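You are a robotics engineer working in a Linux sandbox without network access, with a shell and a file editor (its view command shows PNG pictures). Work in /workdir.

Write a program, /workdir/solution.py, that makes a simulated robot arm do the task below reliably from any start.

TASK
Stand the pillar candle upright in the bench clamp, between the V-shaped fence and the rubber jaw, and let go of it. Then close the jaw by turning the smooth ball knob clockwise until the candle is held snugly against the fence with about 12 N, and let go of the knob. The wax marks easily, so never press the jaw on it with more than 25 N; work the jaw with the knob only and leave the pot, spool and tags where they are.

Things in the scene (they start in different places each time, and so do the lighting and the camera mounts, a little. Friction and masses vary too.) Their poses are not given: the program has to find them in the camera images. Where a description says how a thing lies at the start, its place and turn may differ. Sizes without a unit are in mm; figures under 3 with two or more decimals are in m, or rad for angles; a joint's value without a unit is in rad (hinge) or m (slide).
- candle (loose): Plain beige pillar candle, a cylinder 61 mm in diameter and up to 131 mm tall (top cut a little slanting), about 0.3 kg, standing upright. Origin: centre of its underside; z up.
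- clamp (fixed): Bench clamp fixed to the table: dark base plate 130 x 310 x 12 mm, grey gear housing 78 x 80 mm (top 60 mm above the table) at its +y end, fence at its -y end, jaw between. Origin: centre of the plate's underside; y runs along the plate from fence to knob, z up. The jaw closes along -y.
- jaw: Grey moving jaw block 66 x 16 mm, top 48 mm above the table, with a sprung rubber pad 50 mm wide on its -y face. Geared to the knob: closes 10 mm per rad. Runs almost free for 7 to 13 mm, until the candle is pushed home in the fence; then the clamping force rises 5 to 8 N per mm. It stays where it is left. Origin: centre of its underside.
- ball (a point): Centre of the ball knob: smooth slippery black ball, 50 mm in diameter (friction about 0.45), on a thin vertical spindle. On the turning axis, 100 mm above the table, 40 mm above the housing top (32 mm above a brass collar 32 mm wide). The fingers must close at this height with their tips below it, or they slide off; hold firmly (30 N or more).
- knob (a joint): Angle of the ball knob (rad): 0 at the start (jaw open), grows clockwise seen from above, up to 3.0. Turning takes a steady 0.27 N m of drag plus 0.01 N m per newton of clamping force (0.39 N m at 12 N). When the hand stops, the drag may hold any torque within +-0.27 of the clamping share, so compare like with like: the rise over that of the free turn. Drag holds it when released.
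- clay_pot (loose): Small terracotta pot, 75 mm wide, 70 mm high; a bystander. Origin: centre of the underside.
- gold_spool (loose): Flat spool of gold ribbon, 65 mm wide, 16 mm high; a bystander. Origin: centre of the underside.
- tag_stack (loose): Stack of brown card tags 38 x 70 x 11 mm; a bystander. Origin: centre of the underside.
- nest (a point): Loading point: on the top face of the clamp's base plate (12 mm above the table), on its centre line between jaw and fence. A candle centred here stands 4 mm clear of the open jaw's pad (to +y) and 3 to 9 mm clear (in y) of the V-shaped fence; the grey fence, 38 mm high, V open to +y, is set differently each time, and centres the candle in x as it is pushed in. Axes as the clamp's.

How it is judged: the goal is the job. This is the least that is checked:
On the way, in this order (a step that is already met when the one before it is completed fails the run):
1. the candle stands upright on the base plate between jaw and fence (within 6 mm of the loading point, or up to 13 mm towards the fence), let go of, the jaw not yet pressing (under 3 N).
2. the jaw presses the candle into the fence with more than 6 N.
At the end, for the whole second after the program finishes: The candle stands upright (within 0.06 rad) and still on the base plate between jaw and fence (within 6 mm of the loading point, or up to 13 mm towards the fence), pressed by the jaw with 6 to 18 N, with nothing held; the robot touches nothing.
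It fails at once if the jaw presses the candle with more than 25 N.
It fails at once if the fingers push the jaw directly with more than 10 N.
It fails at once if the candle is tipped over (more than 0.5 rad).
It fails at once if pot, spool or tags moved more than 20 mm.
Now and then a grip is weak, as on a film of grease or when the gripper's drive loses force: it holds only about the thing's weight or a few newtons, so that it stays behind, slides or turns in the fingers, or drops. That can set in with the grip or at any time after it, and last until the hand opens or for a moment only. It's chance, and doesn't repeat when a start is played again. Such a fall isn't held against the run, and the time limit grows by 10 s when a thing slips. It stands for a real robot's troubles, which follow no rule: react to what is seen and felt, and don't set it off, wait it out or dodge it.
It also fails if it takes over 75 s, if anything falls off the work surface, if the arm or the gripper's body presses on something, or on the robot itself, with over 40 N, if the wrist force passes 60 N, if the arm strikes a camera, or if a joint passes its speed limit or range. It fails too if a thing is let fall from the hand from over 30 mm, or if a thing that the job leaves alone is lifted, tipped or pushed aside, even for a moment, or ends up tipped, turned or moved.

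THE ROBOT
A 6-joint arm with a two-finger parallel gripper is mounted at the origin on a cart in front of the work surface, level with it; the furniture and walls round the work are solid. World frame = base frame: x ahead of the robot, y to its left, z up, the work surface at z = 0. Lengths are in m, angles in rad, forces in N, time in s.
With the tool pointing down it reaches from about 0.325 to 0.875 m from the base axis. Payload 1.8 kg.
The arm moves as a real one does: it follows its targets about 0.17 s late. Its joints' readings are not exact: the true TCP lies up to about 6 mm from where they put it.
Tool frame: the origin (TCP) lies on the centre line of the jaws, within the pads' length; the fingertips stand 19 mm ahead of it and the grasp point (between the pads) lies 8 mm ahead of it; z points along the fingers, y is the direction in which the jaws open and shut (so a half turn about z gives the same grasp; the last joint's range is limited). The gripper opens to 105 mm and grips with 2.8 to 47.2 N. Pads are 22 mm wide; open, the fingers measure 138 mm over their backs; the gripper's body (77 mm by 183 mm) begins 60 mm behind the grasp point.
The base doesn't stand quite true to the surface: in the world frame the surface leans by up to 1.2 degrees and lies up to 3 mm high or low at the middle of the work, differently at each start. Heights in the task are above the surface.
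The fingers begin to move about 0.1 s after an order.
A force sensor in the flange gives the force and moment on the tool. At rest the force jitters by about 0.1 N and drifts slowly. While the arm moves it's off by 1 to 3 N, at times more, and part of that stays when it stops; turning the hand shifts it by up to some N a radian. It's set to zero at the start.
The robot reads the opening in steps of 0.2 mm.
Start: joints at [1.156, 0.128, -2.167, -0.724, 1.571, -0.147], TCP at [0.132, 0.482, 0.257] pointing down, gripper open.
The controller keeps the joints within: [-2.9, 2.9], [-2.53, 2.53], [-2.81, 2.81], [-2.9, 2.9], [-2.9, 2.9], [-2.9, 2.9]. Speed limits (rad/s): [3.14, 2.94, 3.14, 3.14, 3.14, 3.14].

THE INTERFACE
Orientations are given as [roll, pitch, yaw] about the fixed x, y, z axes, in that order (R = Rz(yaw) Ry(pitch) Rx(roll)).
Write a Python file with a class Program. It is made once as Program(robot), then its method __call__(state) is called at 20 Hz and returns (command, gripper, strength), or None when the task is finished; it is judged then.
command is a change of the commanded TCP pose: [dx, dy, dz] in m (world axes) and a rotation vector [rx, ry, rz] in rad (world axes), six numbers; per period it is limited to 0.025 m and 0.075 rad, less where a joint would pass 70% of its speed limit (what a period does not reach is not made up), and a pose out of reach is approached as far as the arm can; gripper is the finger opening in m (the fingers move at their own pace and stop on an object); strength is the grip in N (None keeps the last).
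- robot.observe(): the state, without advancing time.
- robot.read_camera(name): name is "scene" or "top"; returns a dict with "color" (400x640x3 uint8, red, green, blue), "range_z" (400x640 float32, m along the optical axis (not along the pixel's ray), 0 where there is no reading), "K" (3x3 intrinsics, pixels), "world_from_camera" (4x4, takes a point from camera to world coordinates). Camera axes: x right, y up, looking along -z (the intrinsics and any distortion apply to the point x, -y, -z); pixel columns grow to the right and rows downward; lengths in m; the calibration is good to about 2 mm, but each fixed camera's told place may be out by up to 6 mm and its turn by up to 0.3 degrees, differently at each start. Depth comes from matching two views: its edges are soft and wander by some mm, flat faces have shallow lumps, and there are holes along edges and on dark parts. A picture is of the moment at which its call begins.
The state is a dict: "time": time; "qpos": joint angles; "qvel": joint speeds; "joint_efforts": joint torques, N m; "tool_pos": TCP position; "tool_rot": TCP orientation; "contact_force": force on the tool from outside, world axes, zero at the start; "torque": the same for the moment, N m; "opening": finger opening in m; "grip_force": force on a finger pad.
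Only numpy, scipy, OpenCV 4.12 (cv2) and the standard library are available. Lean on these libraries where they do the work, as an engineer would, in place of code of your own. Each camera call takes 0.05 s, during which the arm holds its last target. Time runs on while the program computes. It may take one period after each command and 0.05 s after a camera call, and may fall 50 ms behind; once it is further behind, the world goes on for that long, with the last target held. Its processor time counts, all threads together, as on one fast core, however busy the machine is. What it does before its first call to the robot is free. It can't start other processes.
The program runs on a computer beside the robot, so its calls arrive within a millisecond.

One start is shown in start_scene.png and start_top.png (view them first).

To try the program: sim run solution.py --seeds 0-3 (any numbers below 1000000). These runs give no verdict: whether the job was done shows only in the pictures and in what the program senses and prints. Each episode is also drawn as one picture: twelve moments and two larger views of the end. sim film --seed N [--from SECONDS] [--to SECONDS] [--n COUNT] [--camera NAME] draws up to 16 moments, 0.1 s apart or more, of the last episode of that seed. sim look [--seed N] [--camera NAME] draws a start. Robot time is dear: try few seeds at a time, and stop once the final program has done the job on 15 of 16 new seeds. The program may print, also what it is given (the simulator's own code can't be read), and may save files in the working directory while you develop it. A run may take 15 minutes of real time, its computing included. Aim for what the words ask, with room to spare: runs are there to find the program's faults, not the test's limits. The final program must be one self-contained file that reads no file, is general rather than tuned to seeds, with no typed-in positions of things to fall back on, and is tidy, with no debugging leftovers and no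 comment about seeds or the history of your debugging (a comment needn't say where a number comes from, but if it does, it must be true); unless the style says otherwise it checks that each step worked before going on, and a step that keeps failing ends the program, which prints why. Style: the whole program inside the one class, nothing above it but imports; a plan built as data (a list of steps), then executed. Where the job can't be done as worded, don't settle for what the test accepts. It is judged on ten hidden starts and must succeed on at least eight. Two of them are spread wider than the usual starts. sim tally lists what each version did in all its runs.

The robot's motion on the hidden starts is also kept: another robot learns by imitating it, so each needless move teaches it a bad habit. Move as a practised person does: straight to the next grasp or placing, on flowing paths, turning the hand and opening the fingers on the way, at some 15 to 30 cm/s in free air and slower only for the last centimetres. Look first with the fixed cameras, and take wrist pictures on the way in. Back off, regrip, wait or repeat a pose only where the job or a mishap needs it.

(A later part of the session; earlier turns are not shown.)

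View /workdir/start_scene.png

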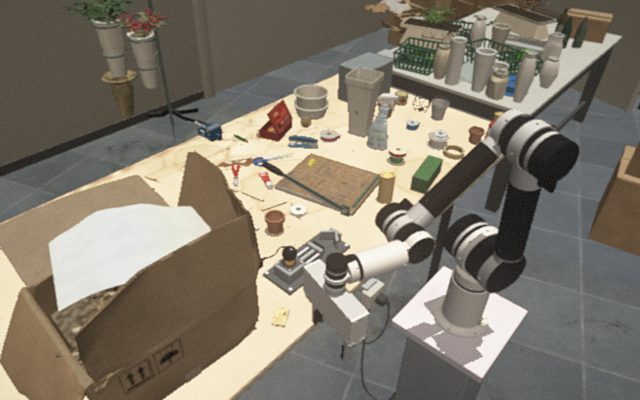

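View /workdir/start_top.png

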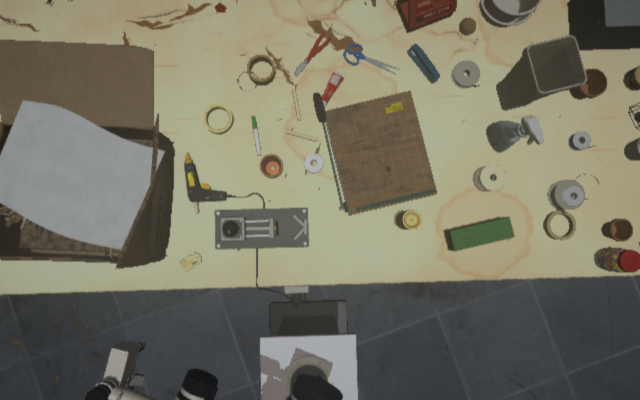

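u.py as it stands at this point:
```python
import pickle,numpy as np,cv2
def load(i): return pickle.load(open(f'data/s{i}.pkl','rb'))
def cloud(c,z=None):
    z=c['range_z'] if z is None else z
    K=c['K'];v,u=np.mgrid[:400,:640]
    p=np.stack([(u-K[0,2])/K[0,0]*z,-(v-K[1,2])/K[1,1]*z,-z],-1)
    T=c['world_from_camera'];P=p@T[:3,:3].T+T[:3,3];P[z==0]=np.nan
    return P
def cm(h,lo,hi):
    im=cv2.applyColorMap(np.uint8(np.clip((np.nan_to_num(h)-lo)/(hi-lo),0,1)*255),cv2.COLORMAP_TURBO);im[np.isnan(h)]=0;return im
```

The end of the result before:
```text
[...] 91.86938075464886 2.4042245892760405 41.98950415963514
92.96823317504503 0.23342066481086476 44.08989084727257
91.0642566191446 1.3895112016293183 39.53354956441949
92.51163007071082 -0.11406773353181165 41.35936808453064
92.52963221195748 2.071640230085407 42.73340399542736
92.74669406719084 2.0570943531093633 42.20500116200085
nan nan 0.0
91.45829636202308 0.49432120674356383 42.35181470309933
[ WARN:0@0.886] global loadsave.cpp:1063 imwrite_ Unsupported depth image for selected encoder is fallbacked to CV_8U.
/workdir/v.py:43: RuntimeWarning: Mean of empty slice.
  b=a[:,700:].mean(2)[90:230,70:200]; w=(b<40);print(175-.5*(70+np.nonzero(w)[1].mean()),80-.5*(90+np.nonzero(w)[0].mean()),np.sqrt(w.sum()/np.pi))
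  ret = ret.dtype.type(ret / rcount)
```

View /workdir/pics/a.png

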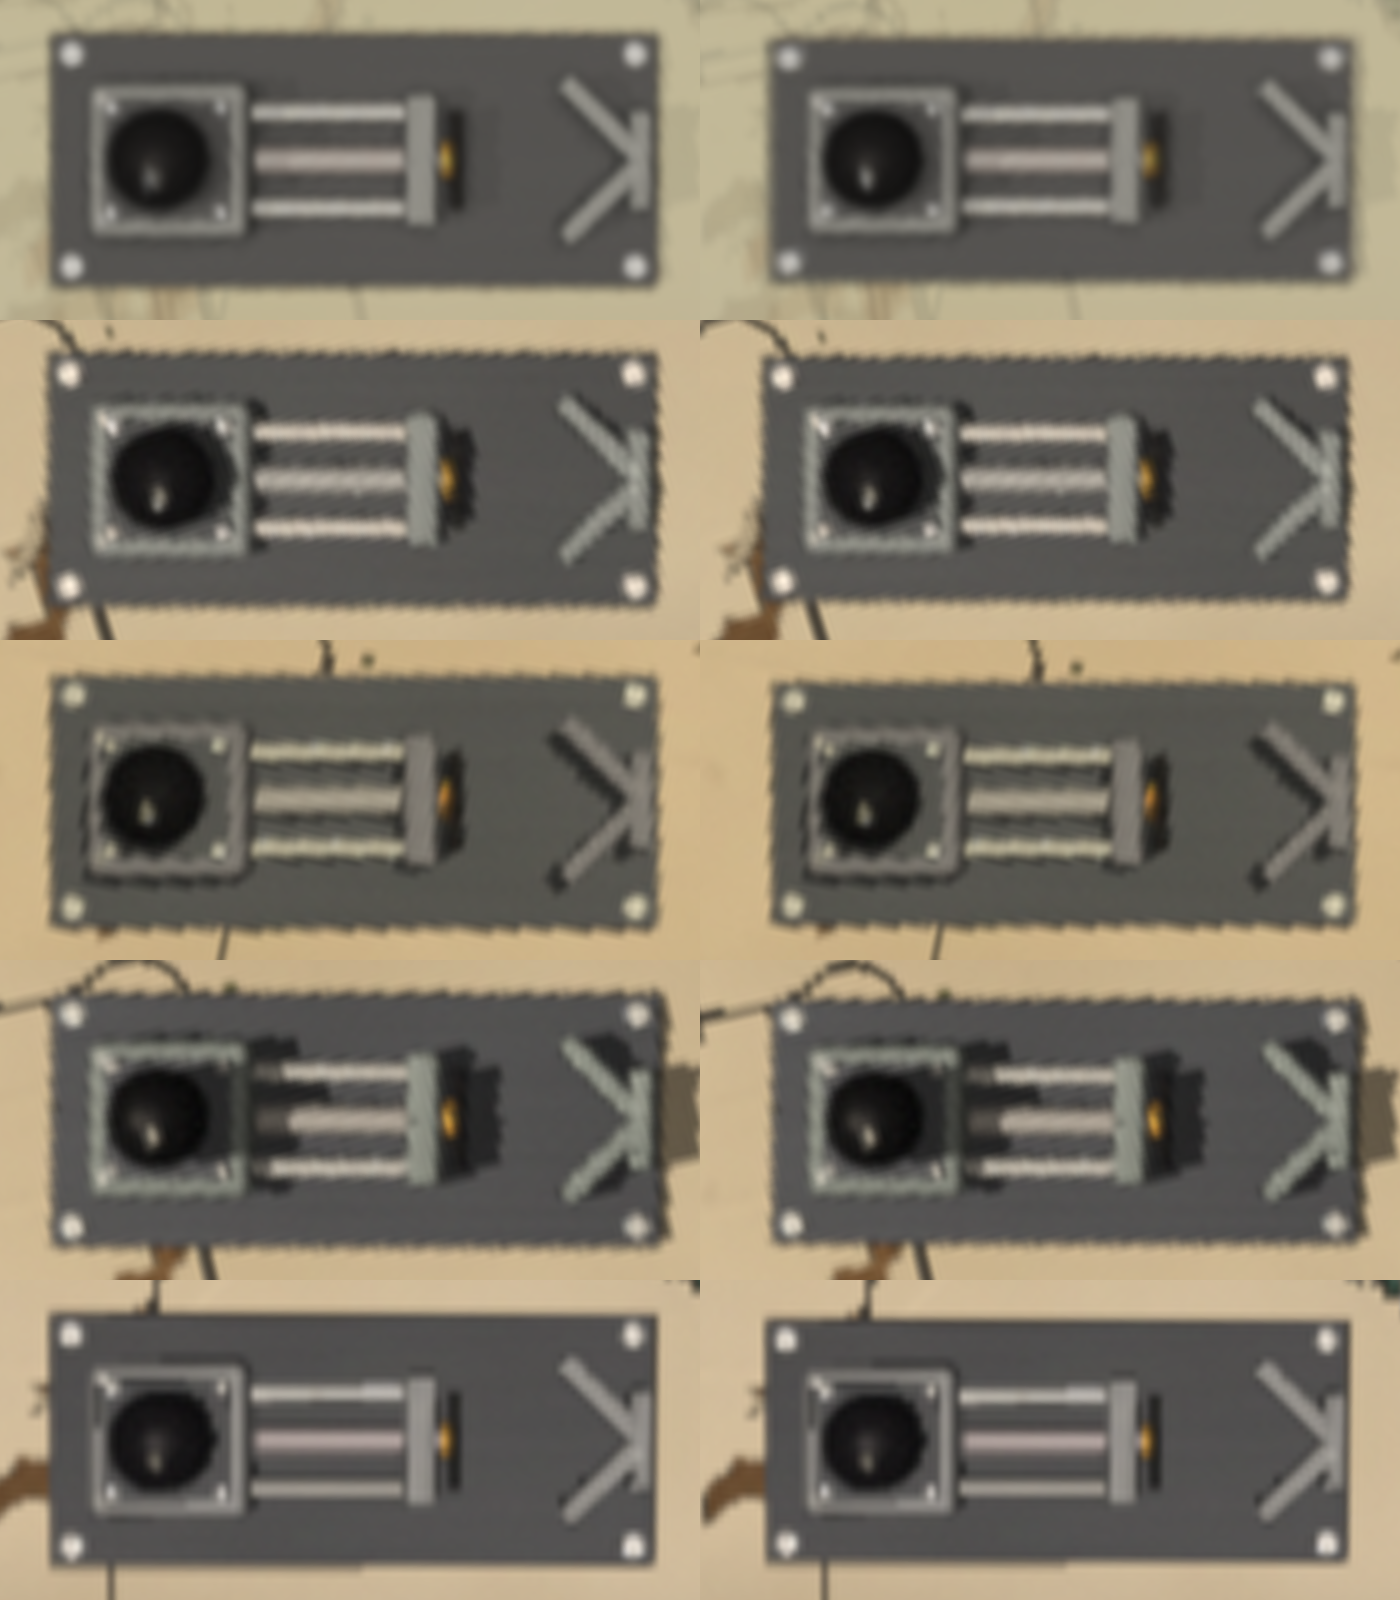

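```bash
cd /workdir; cat >> u.py <<'E'
from scipy import ndimage as ni, optimize as op
def proj(c,P):
    T=c['world_from_camera'];K=c['K'];p=(P-T[:3,3])@T[:3,:3]
    return np.stack([K[0,2]+K[0,0]*p[...,0]/-p[...,2],K[1,2]+K[1,1]*p[...,1]/p[...,2]],-1)
def back(c,uv,z):
    T=c['world_from_camera'];K=c['K'];uv=np.array(uv)
    d=np.stack([(uv[...,0]-K[0,2])/K[0,0],-(uv[...,1]-K[1,2])/K[1,1],-np.ones(uv.shape[:-1])],-1)@T[:3,:3].T
    return T[:3,3]+d*((z-T[2,3])/d[...,2])[...,None]
def rect(c,o,z,h,res,img=None):
    xx,yy=np.mgrid[h:-h:-res,h:-h:-res];P=np.stack([o[0]+xx,o[1]+yy,z+0*xx],-1);q=proj(c,P).astype('f4')
    return cv2.remap(c['color'][...,::-1].copy() if img is None else img,q[...,0],q[...,1],cv2.INTER_CUBIC)
E
cat > v.py <<'E'
from u import *
C=[(589,280),(1339,265),(511,810),(1279,806),(523,1280),(1345,1199),(543,1706),(1319,1640)]
o=[]
for i in range(8):
    d=load(i);c=d['top'][0]
    uv=(np.array(C[i],float)-[760*(i%2),460*(i//2)]+.5)/2-.5+[140,90]
    w=back(c,uv,.128);print(w)
    o.append(rect(c,w,.128,.06,.0003))
cv2.imwrite('pics/a.png',np.vstack([np.hstack(o[:4]),np.hstack(o[4:])]))
E
python3 v.py
cat > exp.py <<'E'
import numpy as np, pickle, time
from scipy.spatial.transform import Rotation as R
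class Program:
    def __init__(s, robot):
        s.r=robot; s.g=None; s.log=[]; s.pics=[]
    def go(s,p,yaw,T,polar=False,shots=()):
        p0=s.p.copy();y0=s.yaw;n=int(T*20)
        for i in range(1,n+1):
            u=i/n;u=u*u*(3-2*u)
            q=p0+(np.array(p)-p0)*u
            if polar:
                r=np.hypot(*p0[:2])*(1-u)+u*np.hypot(*p[:2])-.06*np.sin(np.pi*u);a=np.arctan2(p0[1],p0[0])*(1-u)+u*np.arctan2(p[1],p[0]);q[:2]=r*np.cos(a),r*np.sin(a)
            y=y0+(yaw-y0)*u
            if i in shots: s.shot()
            d=np.r_[q-s.p,0,0,y-s.yaw];s.p=q;s.yaw=y
            yield d
    def wait(s,n):
        for i in range(n): yield np.zeros(6)
    def shot(s):
        a=s.r.observe();c=s.r.read_camera('top');b=s.r.observe()
        s.pics.append((a,c,b))
    def run(s):
        s.shot()
        yield from s.go([.44,-.36,.2],-.68,4,True,(30,40,50,60,65,70,75))
        yield from s.wait(10); s.shot(); s.sc=[s.r.read_camera('scene')]
        yield from s.go([.5,-.03,.2],0,2)
        yield from s.wait(10); s.shot(); s.sc+=[s.r.read_camera('scene')]
        yield from s.go([.5,.15,.18],.3,1.5)
        yield from s.wait(10); s.shot(); s.sc+=[s.r.read_camera('scene')]
        s.o=.04
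        yield from s.go([.5,.15,.18],-1.3,4)
        yield from s.wait(10); s.shot(); s.sc+=[s.r.read_camera('scene')]
    def __call__(s, st):
        if s.g is None: s.p=st['tool_pos'].copy();s.yaw=st['tool_rot'][2];s.g=s.run();s.o=.105
        s.log.append((st,s.p.copy(),s.yaw))
        d=next(s.g,None)
        if d is None:
            fn='/workdir/data/e%d.pkl'%time.time_ns();pickle.dump((s.log,s.pics,s.sc),open(fn,'wb'));print(fn);return None
        return d,s.o,None
E
sim run exp.py --seeds 0-1; sim run exp.py --seeds 6
```

View /workdir/pics/a.png

```text
[ 0.50342172 -0.38171027  0.128     ]
[ 0.48869757 -0.38011104  0.128     ]
[ 0.37007686 -0.27127558  0.128     ]
[ 0.37492928 -0.28699285  0.128     ]
[ 0.37776239 -0.29198637  0.128     ]
[ 0.48350919 -0.3941799   0.128     ]
[ 0.41862438 -0.3423909   0.128     ]
[ 0.50534529 -0.36924507  0.128     ]
seed 0: ran (15.6 s)
  peaks (forces smoothed over 0.04 s; joint_speed as a share of its limit): {'wrist_N': 1.02, 'joint_speed': 0.23}
  printed:
    /workdir/data/e1799220211379626495.pkl
seed 1: ran (15.6 s)
  peaks (forces smoothed over 0.04 s; joint_speed as a share of its limit): {'wrist_N': 1.02, 'joint_speed': 0.23}
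  printed:
    /workdir/data/e1799220211386445630.pkl
seed 0 drawn, picture: /workdir/pics/film_10_0.png
seed 1 drawn, picture: /workdir/pics/film_10_1.png
2 run
seed 6: ran (15.6 s)
  peaks (forces smoothed over 0.04 s; joint_speed as a share of its limit): {'wrist_N': 1.02, 'joint_speed': 0.23}
  printed:
    /workdir/data/e1799220230631091755.pkl
seed 6 drawn, picture: /workdir/pics/film_11_6.png
1 run
```

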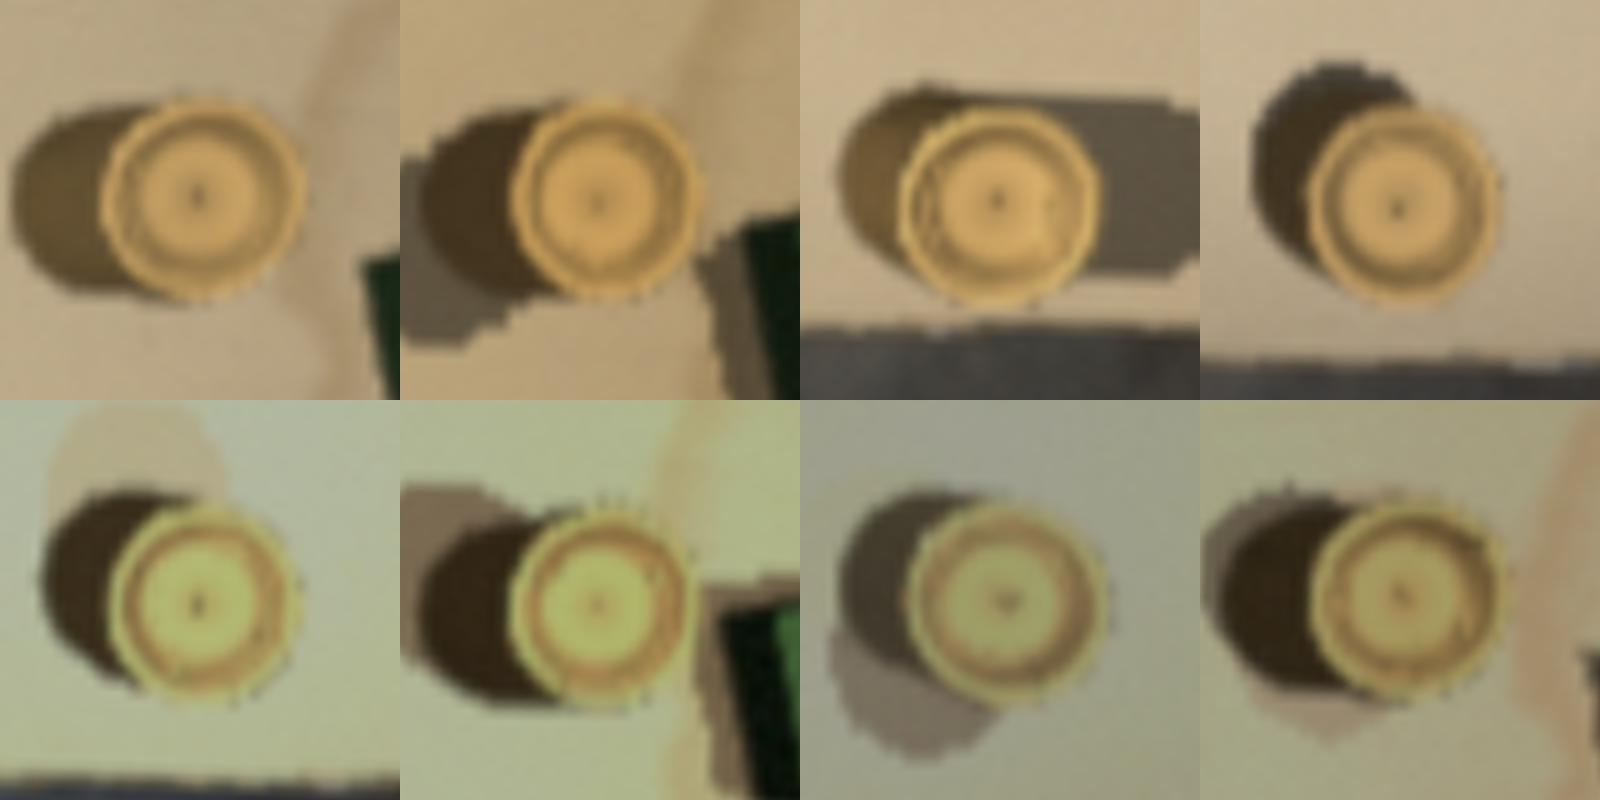

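```bash
cd /workdir; mv data/e*379626495.pkl data/e0.pkl; mv data/e*386445630.pkl data/e1.pkl; mv data/e*631091755.pkl data/e6.pkl; cat > v.py <<'E'
from u import *
rows=[];sc=[]
for i in (0,1,6):
    log,pics,s=pickle.load(open(f'data/e{i}.pkl','rb'))
    r=[rect(c,a['tool_pos'],a['tool_pos'][2]+.13,.14,.0007) for a,c,b in pics]
    rows+= [np.hstack([r[k] for k in (3,6,8,9,10)])]
    if i==0:
        print([(round(a['time'],3),round(b['time'],3)) for a,c,b in pics])
        for st,p,y in log[::4]: print(round(st['time'],2),((st['tool_pos']-p)*1e3).round(1),round(st['tool_rot'][2]-y,3),st['contact_force'].round(2),st['torque'].round(3),st['qpos'].round(2),st['opening'])
        sc=[cv2.resize(x['color'][100:300,220:460,::-1],None,fx=2.085,fy=2.085)[:,:500] for x in s]
cv2.imwrite('pics/a.png',np.vstack([x[:,:2000] for x in rows]+[np.hstack(sc)]))
E
python3 v.py
```

View /workdir/pics/a.png

View /workdir/pics/film_10_0.png

```text
[(0.0, 0.05), (1.5, 1.55), (2.05, 2.1), (2.6, 2.65), (3.15, 3.2), (3.45, 3.5), (3.75, 3.8), (4.05, 4.1), (4.9, 4.95), (7.5, 7.55), (9.6, 9.65), (14.2, 14.25)]
0.0 [0. 0. 0.] 0.0 [0. 0. 0.] [-0.    -0.001  0.001] [ 1.16  0.13 -2.17 -0.72  1.57 -0.15] 0.105324
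0.25 [-6.7  2.8  0.4] 0.014 [-0.16 -0.27  0.04] [ 0.012  0.016 -0.001] [ 1.16  0.13 -2.17 -0.72  1.57 -0.15] 0.10512300000000001
0.45 [-16.    8.6   1.9] 0.036 [-0.12  0.22  0.37] [0.016 0.034 0.003] [ 1.14  0.13 -2.17 -0.72  1.57 -0.15] 0.104922
0.65 [-22.   14.    4.2] 0.051 [-0.2   1.03  0.3 ] [0.003 0.008 0.01 ] [ 1.09  0.12 -2.18 -0.73  1.57 -0.15] 0.104922
0.85 [-27.7  19.2   4. ] 0.067 [ 0.88 -0.77  0.19] [ 0.011 -0.022  0.002] [ 1.02  0.12 -2.19 -0.74  1.57 -0.15] 0.104922
1.05 [-31.3  25.6   4.5] 0.081 [ 1.22 -0.13  0.06] [ 0.003 -0.041 -0.023] [ 0.92  0.11 -2.21 -0.75  1.57 -0.15] 0.104922
1.25 [-32.6  32.2   4.9] 0.093 [ 1.79 -0.47  0.02] [-0.017 -0.084 -0.019] [ 0.82  0.1  -2.23 -0.77  1.57 -0.15] 0.104922
1.45 [-31.9  38.5   5.2] 0.103 [ 2.83 -1.98 -0.09] [-0.03  -0.107 -0.021] [ 0.69  0.1  -2.25 -0.78  1.57 -0.15] 0.104922
1.7 [-25.9  39.3   5.4] 0.098 [ 3.58 -1.44 -0.22] [-0.03  -0.105 -0.028] [ 0.55  0.1  -2.27 -0.8   1.57 -0.16] 0.104922
1.9 [-25.7  48.5   8.3] 0.115 [ 5.15 -2.55 -0.05] [-0.091 -0.151 -0.032] [ 0.42  0.1  -2.28 -0.82  1.57 -0.16] 0.104922
2.15 [-14.3  38.4   9.5] 0.085 [ 5.3  -4.   -0.55] [-0.195 -0.23  -0.054] [ 0.24  0.11 -2.28 -0.84  1.57 -0.16] 0.104922
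2.35 [-17.3  53.4   8.5] 0.116 [ 5.92 -4.3  -0.11] [-0.162 -0.21  -0.057] [ 0.12  0.13 -2.28 -0.85  1.57 -0.16] 0.104922
2.55 [-15.   56.7   5.6] 0.119 [ 6.04 -5.63 -0.24] [-0.195 -0.236 -0.075] [-0.02  0.15 -2.28 -0.86  1.57 -0.16] 0.104922
2.8 [-8.  50.8  4.9] 0.101 [ 7.07 -6.36 -1.18] [-0.207 -0.212 -0.077] [-0.17  0.19 -2.25 -0.87  1.57 -0.15] 0.104922
3.0 [-2.4 55.7  5.8] 0.107 [ 5.78 -9.57  0.44] [-0.277 -0.237 -0.069] [-0.3   0.22 -2.22 -0.87  1.57 -0.15] 0.104922
3.25 [ 1.9 38.   4.5] 0.071 [  6.31 -10.49   0.42] [-0.4   -0.211 -0.095] [-0.45  0.27 -2.18 -0.88  1.57 -0.15] 0.104922
3.45 [ 7.3 45.   5.6] 0.083 [ 5.72 -9.47  0.86] [-0.327 -0.216 -0.104] [-0.54  0.29 -2.15 -0.88  1.57 -0.14] 0.104922
3.7 [ 9.3 35.7  5.8] 0.066 [  5.75 -10.58   0.24] [-0.353 -0.204 -0.109] [-0.64  0.32 -2.12 -0.88  1.57 -0.14] 0.104922
3.95 [ 8.9 24.5  5.5] 0.046 [  5.44 -10.48  -0.32] [-0.377 -0.173 -0.101] [-0.72  0.35 -2.08 -0.87  1.57 -0.14] 0.104922
4.2 [ 5.8 13.4  1.9] 0.025 [  5.43 -11.91   0.38] [-0.411 -0.18  -0.102] [-0.78  0.38 -2.05 -0.86  1.57 -0.14] 0.104922
4.4 [2.9 6.1 1.4] 0.011 [  4.31 -11.6    0.09] [-0.432 -0.175 -0.116] [-0.8   0.39 -2.04 -0.86  1.57 -0.13] 0.104922
4.6 [0.4 0.9 1. ] 0.001 [  5.16 -11.54  -0.04] [-0.419 -0.17  -0.127] [-0.81  0.39 -2.04 -0.86  1.57 -0.13] 0.104922
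4.8 [0.4 0.7 1.1] 0.0 [  5.09 -11.52  -0.14] [-0.413 -0.175 -0.114] [-0.81  0.39 -2.04 -0.86  1.57 -0.13] 0.104922
5.1 [-0.1 -1.7  1.1] -0.004 [  4.9  -11.75  -0.12] [-0.409 -0.169 -0.116] [-0.81  0.39 -2.04 -0.86  1.57 -0.13] 0.104922
5.3 [ -3.2 -18.7   0.7] -0.039 [  5.38 -12.58   0.48] [-0.481 -0.172 -0.112] [-0.81  0.39 -2.04 -0.86  1.57 -0.13] 0.104922
5.5 [ -6.1 -26.9  -2.4] -0.058 [  4.24 -12.52  -0.45] [-0.446 -0.173 -0.108] [-0.78  0.37 -2.07 -0.87  1.57 -0.15] 0.104922
5.7 [ -5.7 -32.6   0.8] -0.069 [  5.27 -11.51   0.46] [-0.406 -0.196 -0.126] [-0.72  0.34 -2.12 -0.89  1.57 -0.16] 0.104922
5.9 [ -6.3 -37.    1. ] -0.078 [  5.48 -12.04   0.86] [-0.392 -0.187 -0.114] [-0.65  0.31 -2.17 -0.91  1.57 -0.18] 0.104922
6.1 [ -6.5 -38.7   1.2] -0.081 [ 6.24 -9.19  0.64] [-0.355 -0.217 -0.101] [-0.56  0.28 -2.21 -0.92  1.57 -0.19] 0.104922
6.3 [ -6.3 -37.2   1.3] -0.078 [  5.02 -10.09   0.1 ] [-0.324 -0.221 -0.093] [-0.47  0.27 -2.24 -0.93  1.57 -0.2 ] 0.104922
6.5 [ -5.5 -32.4   1.3] -0.068 [ 5.13 -8.47 -0.48] [-0.288 -0.218 -0.087] [-0.38  0.26 -2.25 -0.94  1.57 -0.2 ] 0.104922
6.7 [ -4.4 -24.4   1.3] -0.052 [ 7.56 -7.65  0.55] [-0.254 -0.238 -0.083] [-0.3   0.25 -2.26 -0.94  1.57 -0.2 ] 0.104922
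6.9 [ -4.1 -12.7   1.3] -0.028 [ 5.72 -7.33  1.43] [-0.215 -0.224 -0.08 ] [-0.24  0.25 -2.26 -0.94  1.57 -0.2 ] 0.104922
7.1 [-2.1 -1.2  2.1] -0.004 [ 6.23 -6.27  0.48] [-0.208 -0.216 -0.068] [-0.21  0.26 -2.25 -0.94  1.57 -0.21] 0.104922
7.3 [-0.3  0.3  1.4] -0.001 [ 6.33 -6.89 -0.17] [-0.25  -0.226 -0.075] [-0.21  0.26 -2.25 -0.94  1.57 -0.21] 0.104922
7.5 [0.2 0.2 1.2] -0.001 [ 6.37 -7.3  -0.  ] [-0.233 -0.23  -0.083] [-0.21  0.26 -2.25 -0.94  1.57 -0.21] 0.104922
7.8 [ 0.5 -7.1  2. ] -0.012 [ 6.57 -6.81 -0.04] [-0.257 -0.231 -0.075] [-0.2   0.26 -2.25 -0.94  1.57 -0.21] 0.104922
8.0 [  0.8 -17.6   3.3] -0.028 [ 5.71 -7.17  0.14] [-0.268 -0.234 -0.073] [-0.18  0.27 -2.25 -0.94  1.57 -0.2 ] 0.104922
8.2 [  3.  -24.6   6. ] -0.04 [ 5.82 -6.48  0.42] [-0.247 -0.224 -0.057] [-0.13  0.27 -2.25 -0.95  1.57 -0.19] 0.104922
8.4 [  1.9 -27.3   5.2] -0.045 [ 6.11 -6.57  0.77] [-0.22  -0.204 -0.071] [-0.06  0.29 -2.25 -0.97  1.57 -0.18] 0.104922
8.6 [ -1.9 -26.2   2. ] -0.043 [ 6.38 -6.3  -0.37] [-0.209 -0.213 -0.064] [ 0.01  0.3  -2.25 -0.98  1.57 -0.17] 0.104922
8.8 [ -3.1 -21.3   0.5] -0.035 [ 6.33 -4.97 -0.42] [-0.17  -0.224 -0.056] [ 0.07  0.32 -2.24 -0.98  1.57 -0.16] 0.104922
9.0 [ -1.3 -12.1   0.9] -0.02 [ 5.55 -5.23  0.43] [-0.146 -0.212 -0.057] [ 0.12  0.34 -2.22 -0.99  1.57 -0.15] 0.104922
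9.2 [-0.4 -1.5  0.5] -0.003 [ 5.79 -4.89 -0.16] [-0.143 -0.205 -0.049] [ 0.15  0.35 -2.21 -0.99  1.57 -0.15] 0.104922
9.4 [0.1 0.2 0.9] -0.0 [ 5.96 -4.87  0.04] [-0.161 -0.199 -0.042] [ 0.15  0.35 -2.2  -0.99  1.57 -0.15] 0.104922
9.6 [0.2 0.2 1. ] -0.0 [ 5.8  -4.86  0.13] [-0.185 -0.2   -0.06 ] [ 0.15  0.35 -2.2  -0.99  1.57 -0.15] 0.104922
9.9 [0.3 0.2 1.1] 0.009 [ 5.51 -4.67 -0.09] [-0.186 -0.2   -0.048] [ 0.15  0.35 -2.2  -0.99  1.57 -0.15] 0.093264
10.1 [0.3 0.2 1.1] 0.025 [ 5.72 -5.03  0.24] [-0.174 -0.191 -0.051] [ 0.15  0.35 -2.2  -0.99  1.57 -0.13] 0.056079000000000004
10.3 [0.3 0.2 1. ] 0.04 [ 5.95 -5.57  0.25] [-0.182 -0.207 -0.053] [ 0.15  0.35 -2.2  -0.99  1.57 -0.09] 0.0402
10.5 [0.1 1.  1.1] 0.055 [ 6.05 -5.43  0.35] [-0.192 -0.204 -0.057] [ 0.15  0.35 -2.2  -0.99  1.57 -0.04] 0.039999
10.7 [0.1 1.  1.1] 0.066 [ 6.7  -6.25  0.38] [-0.219 -0.222 -0.07 ] [ 0.15  0.35 -2.2  -0.99  1.57  0.04] 0.039999
10.9 [0.1 1.  1.1] 0.076 [ 6.58 -6.82  0.03] [-0.253 -0.23  -0.07 ] [ 0.15  0.35 -2.2  -0.99  1.57  0.12] 0.039999
11.1 [0.1 1.  1.1] 0.084 [ 6.18 -8.32 -0.26] [-0.275 -0.201 -0.079] [ 0.15  0.35 -2.2  -0.99  1.57  0.22] 0.039999
11.3 [0.1 1.  1.1] 0.089 [ 5.84 -8.72  0.22] [-0.295 -0.213 -0.09 ] [ 0.15  0.35 -2.2  -0.99  1.57  0.33] 0.039999
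11.5 [0.1 1.  1.1] 0.093 [ 5.92 -9.19 -0.98] [-0.315 -0.208 -0.1  ] [ 0.15  0.35 -2.2  -0.99  1.57  0.44] 0.039999
11.7 [0.1 1.  1.1] 0.095 [  5.73 -10.51  -0.1 ] [-0.358 -0.205 -0.106] [ 0.15  0.35 -2.2  -0.99  1.57  0.56] 0.039999
11.9 [0.1 1.  1. ] 0.096 [  6.08 -11.28  -0.22] [-0.388 -0.201 -0.117] [ 0.15  0.35 -2.2  -0.99  1.57  0.68] 0.039999
12.1 [0.1 1.  1.1] 0.094 [  4.98 -11.96  -0.38] [-0.419 -0.166 -0.117] [ 0.15  0.35 -2.2  -0.99  1.57  0.8 ] 0.039999
12.3 [0.1 1.  1.1] 0.09 [  4.17 -12.15  -0.36] [-0.433 -0.147 -0.122] [ 0.15  0.35 -2.2  -0.99  1.57  0.91] 0.039999
12.5 [0.1 1.  1. ] 0.084 [  4.32 -12.76   0.11] [-0.468 -0.137 -0.134] [ 0.15  0.35 -2.2  -0.99  1.57  1.02] 0.039999
12.7 [0.1 1.  1.1] 0.077 [  3.44 -13.93  -0.1 ] [-0.485 -0.127 -0.14 ] [ 0.15  0.35 -2.2  -0.99  1.57  1.13] 0.039999
12.9 [0.1 1.  1.1] 0.068 [  2.75 -13.98  -0.04] [-0.511 -0.097 -0.146] [ 0.15  0.35 -2.2  -0.99  1.57  1.22] 0.039999
13.1 [0.1 1.  1.1] 0.056 [  2.45 -14.03  -0.45] [-0.502 -0.08  -0.143] [ 0.15  0.35 -2.2  -0.99  1.57  1.3 ] 0.039999
13.3 [0.1 1.  1.1] 0.043 [  1.91 -15.14  -0.71] [-0.521 -0.048 -0.143] [ 0.15  0.35 -2.2  -0.99  1.57  1.37] 0.039999
13.5 [0.  1.  0.8] 0.028 [  1.25 -14.58  -0.09] [-0.522 -0.058 -0.134] [ 0.15  0.35 -2.2  -0.99  1.57  1.41] 0.039999
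13.7 [-0.1  1.   0.4] 0.011 [  1.46 -14.98  -0.12] [-0.533 -0.053 -0.149] [ 0.15  0.36 -2.2  -0.99  1.57  1.44] 0.039999
13.9 [-0.   1.   0.4] 0.002 [  1.16 -14.95   0.16] [-0.53  -0.047 -0.139] [ 0.15  0.36 -2.2  -0.99  1.57  1.45] 0.039999
14.1 [-0.   1.   0.4] 0.001 [  1.02 -14.73   0.34] [-0.537 -0.041 -0.151] [ 0.15  0.36 -2.2  -0.99  1.57  1.45] 0.039999
```

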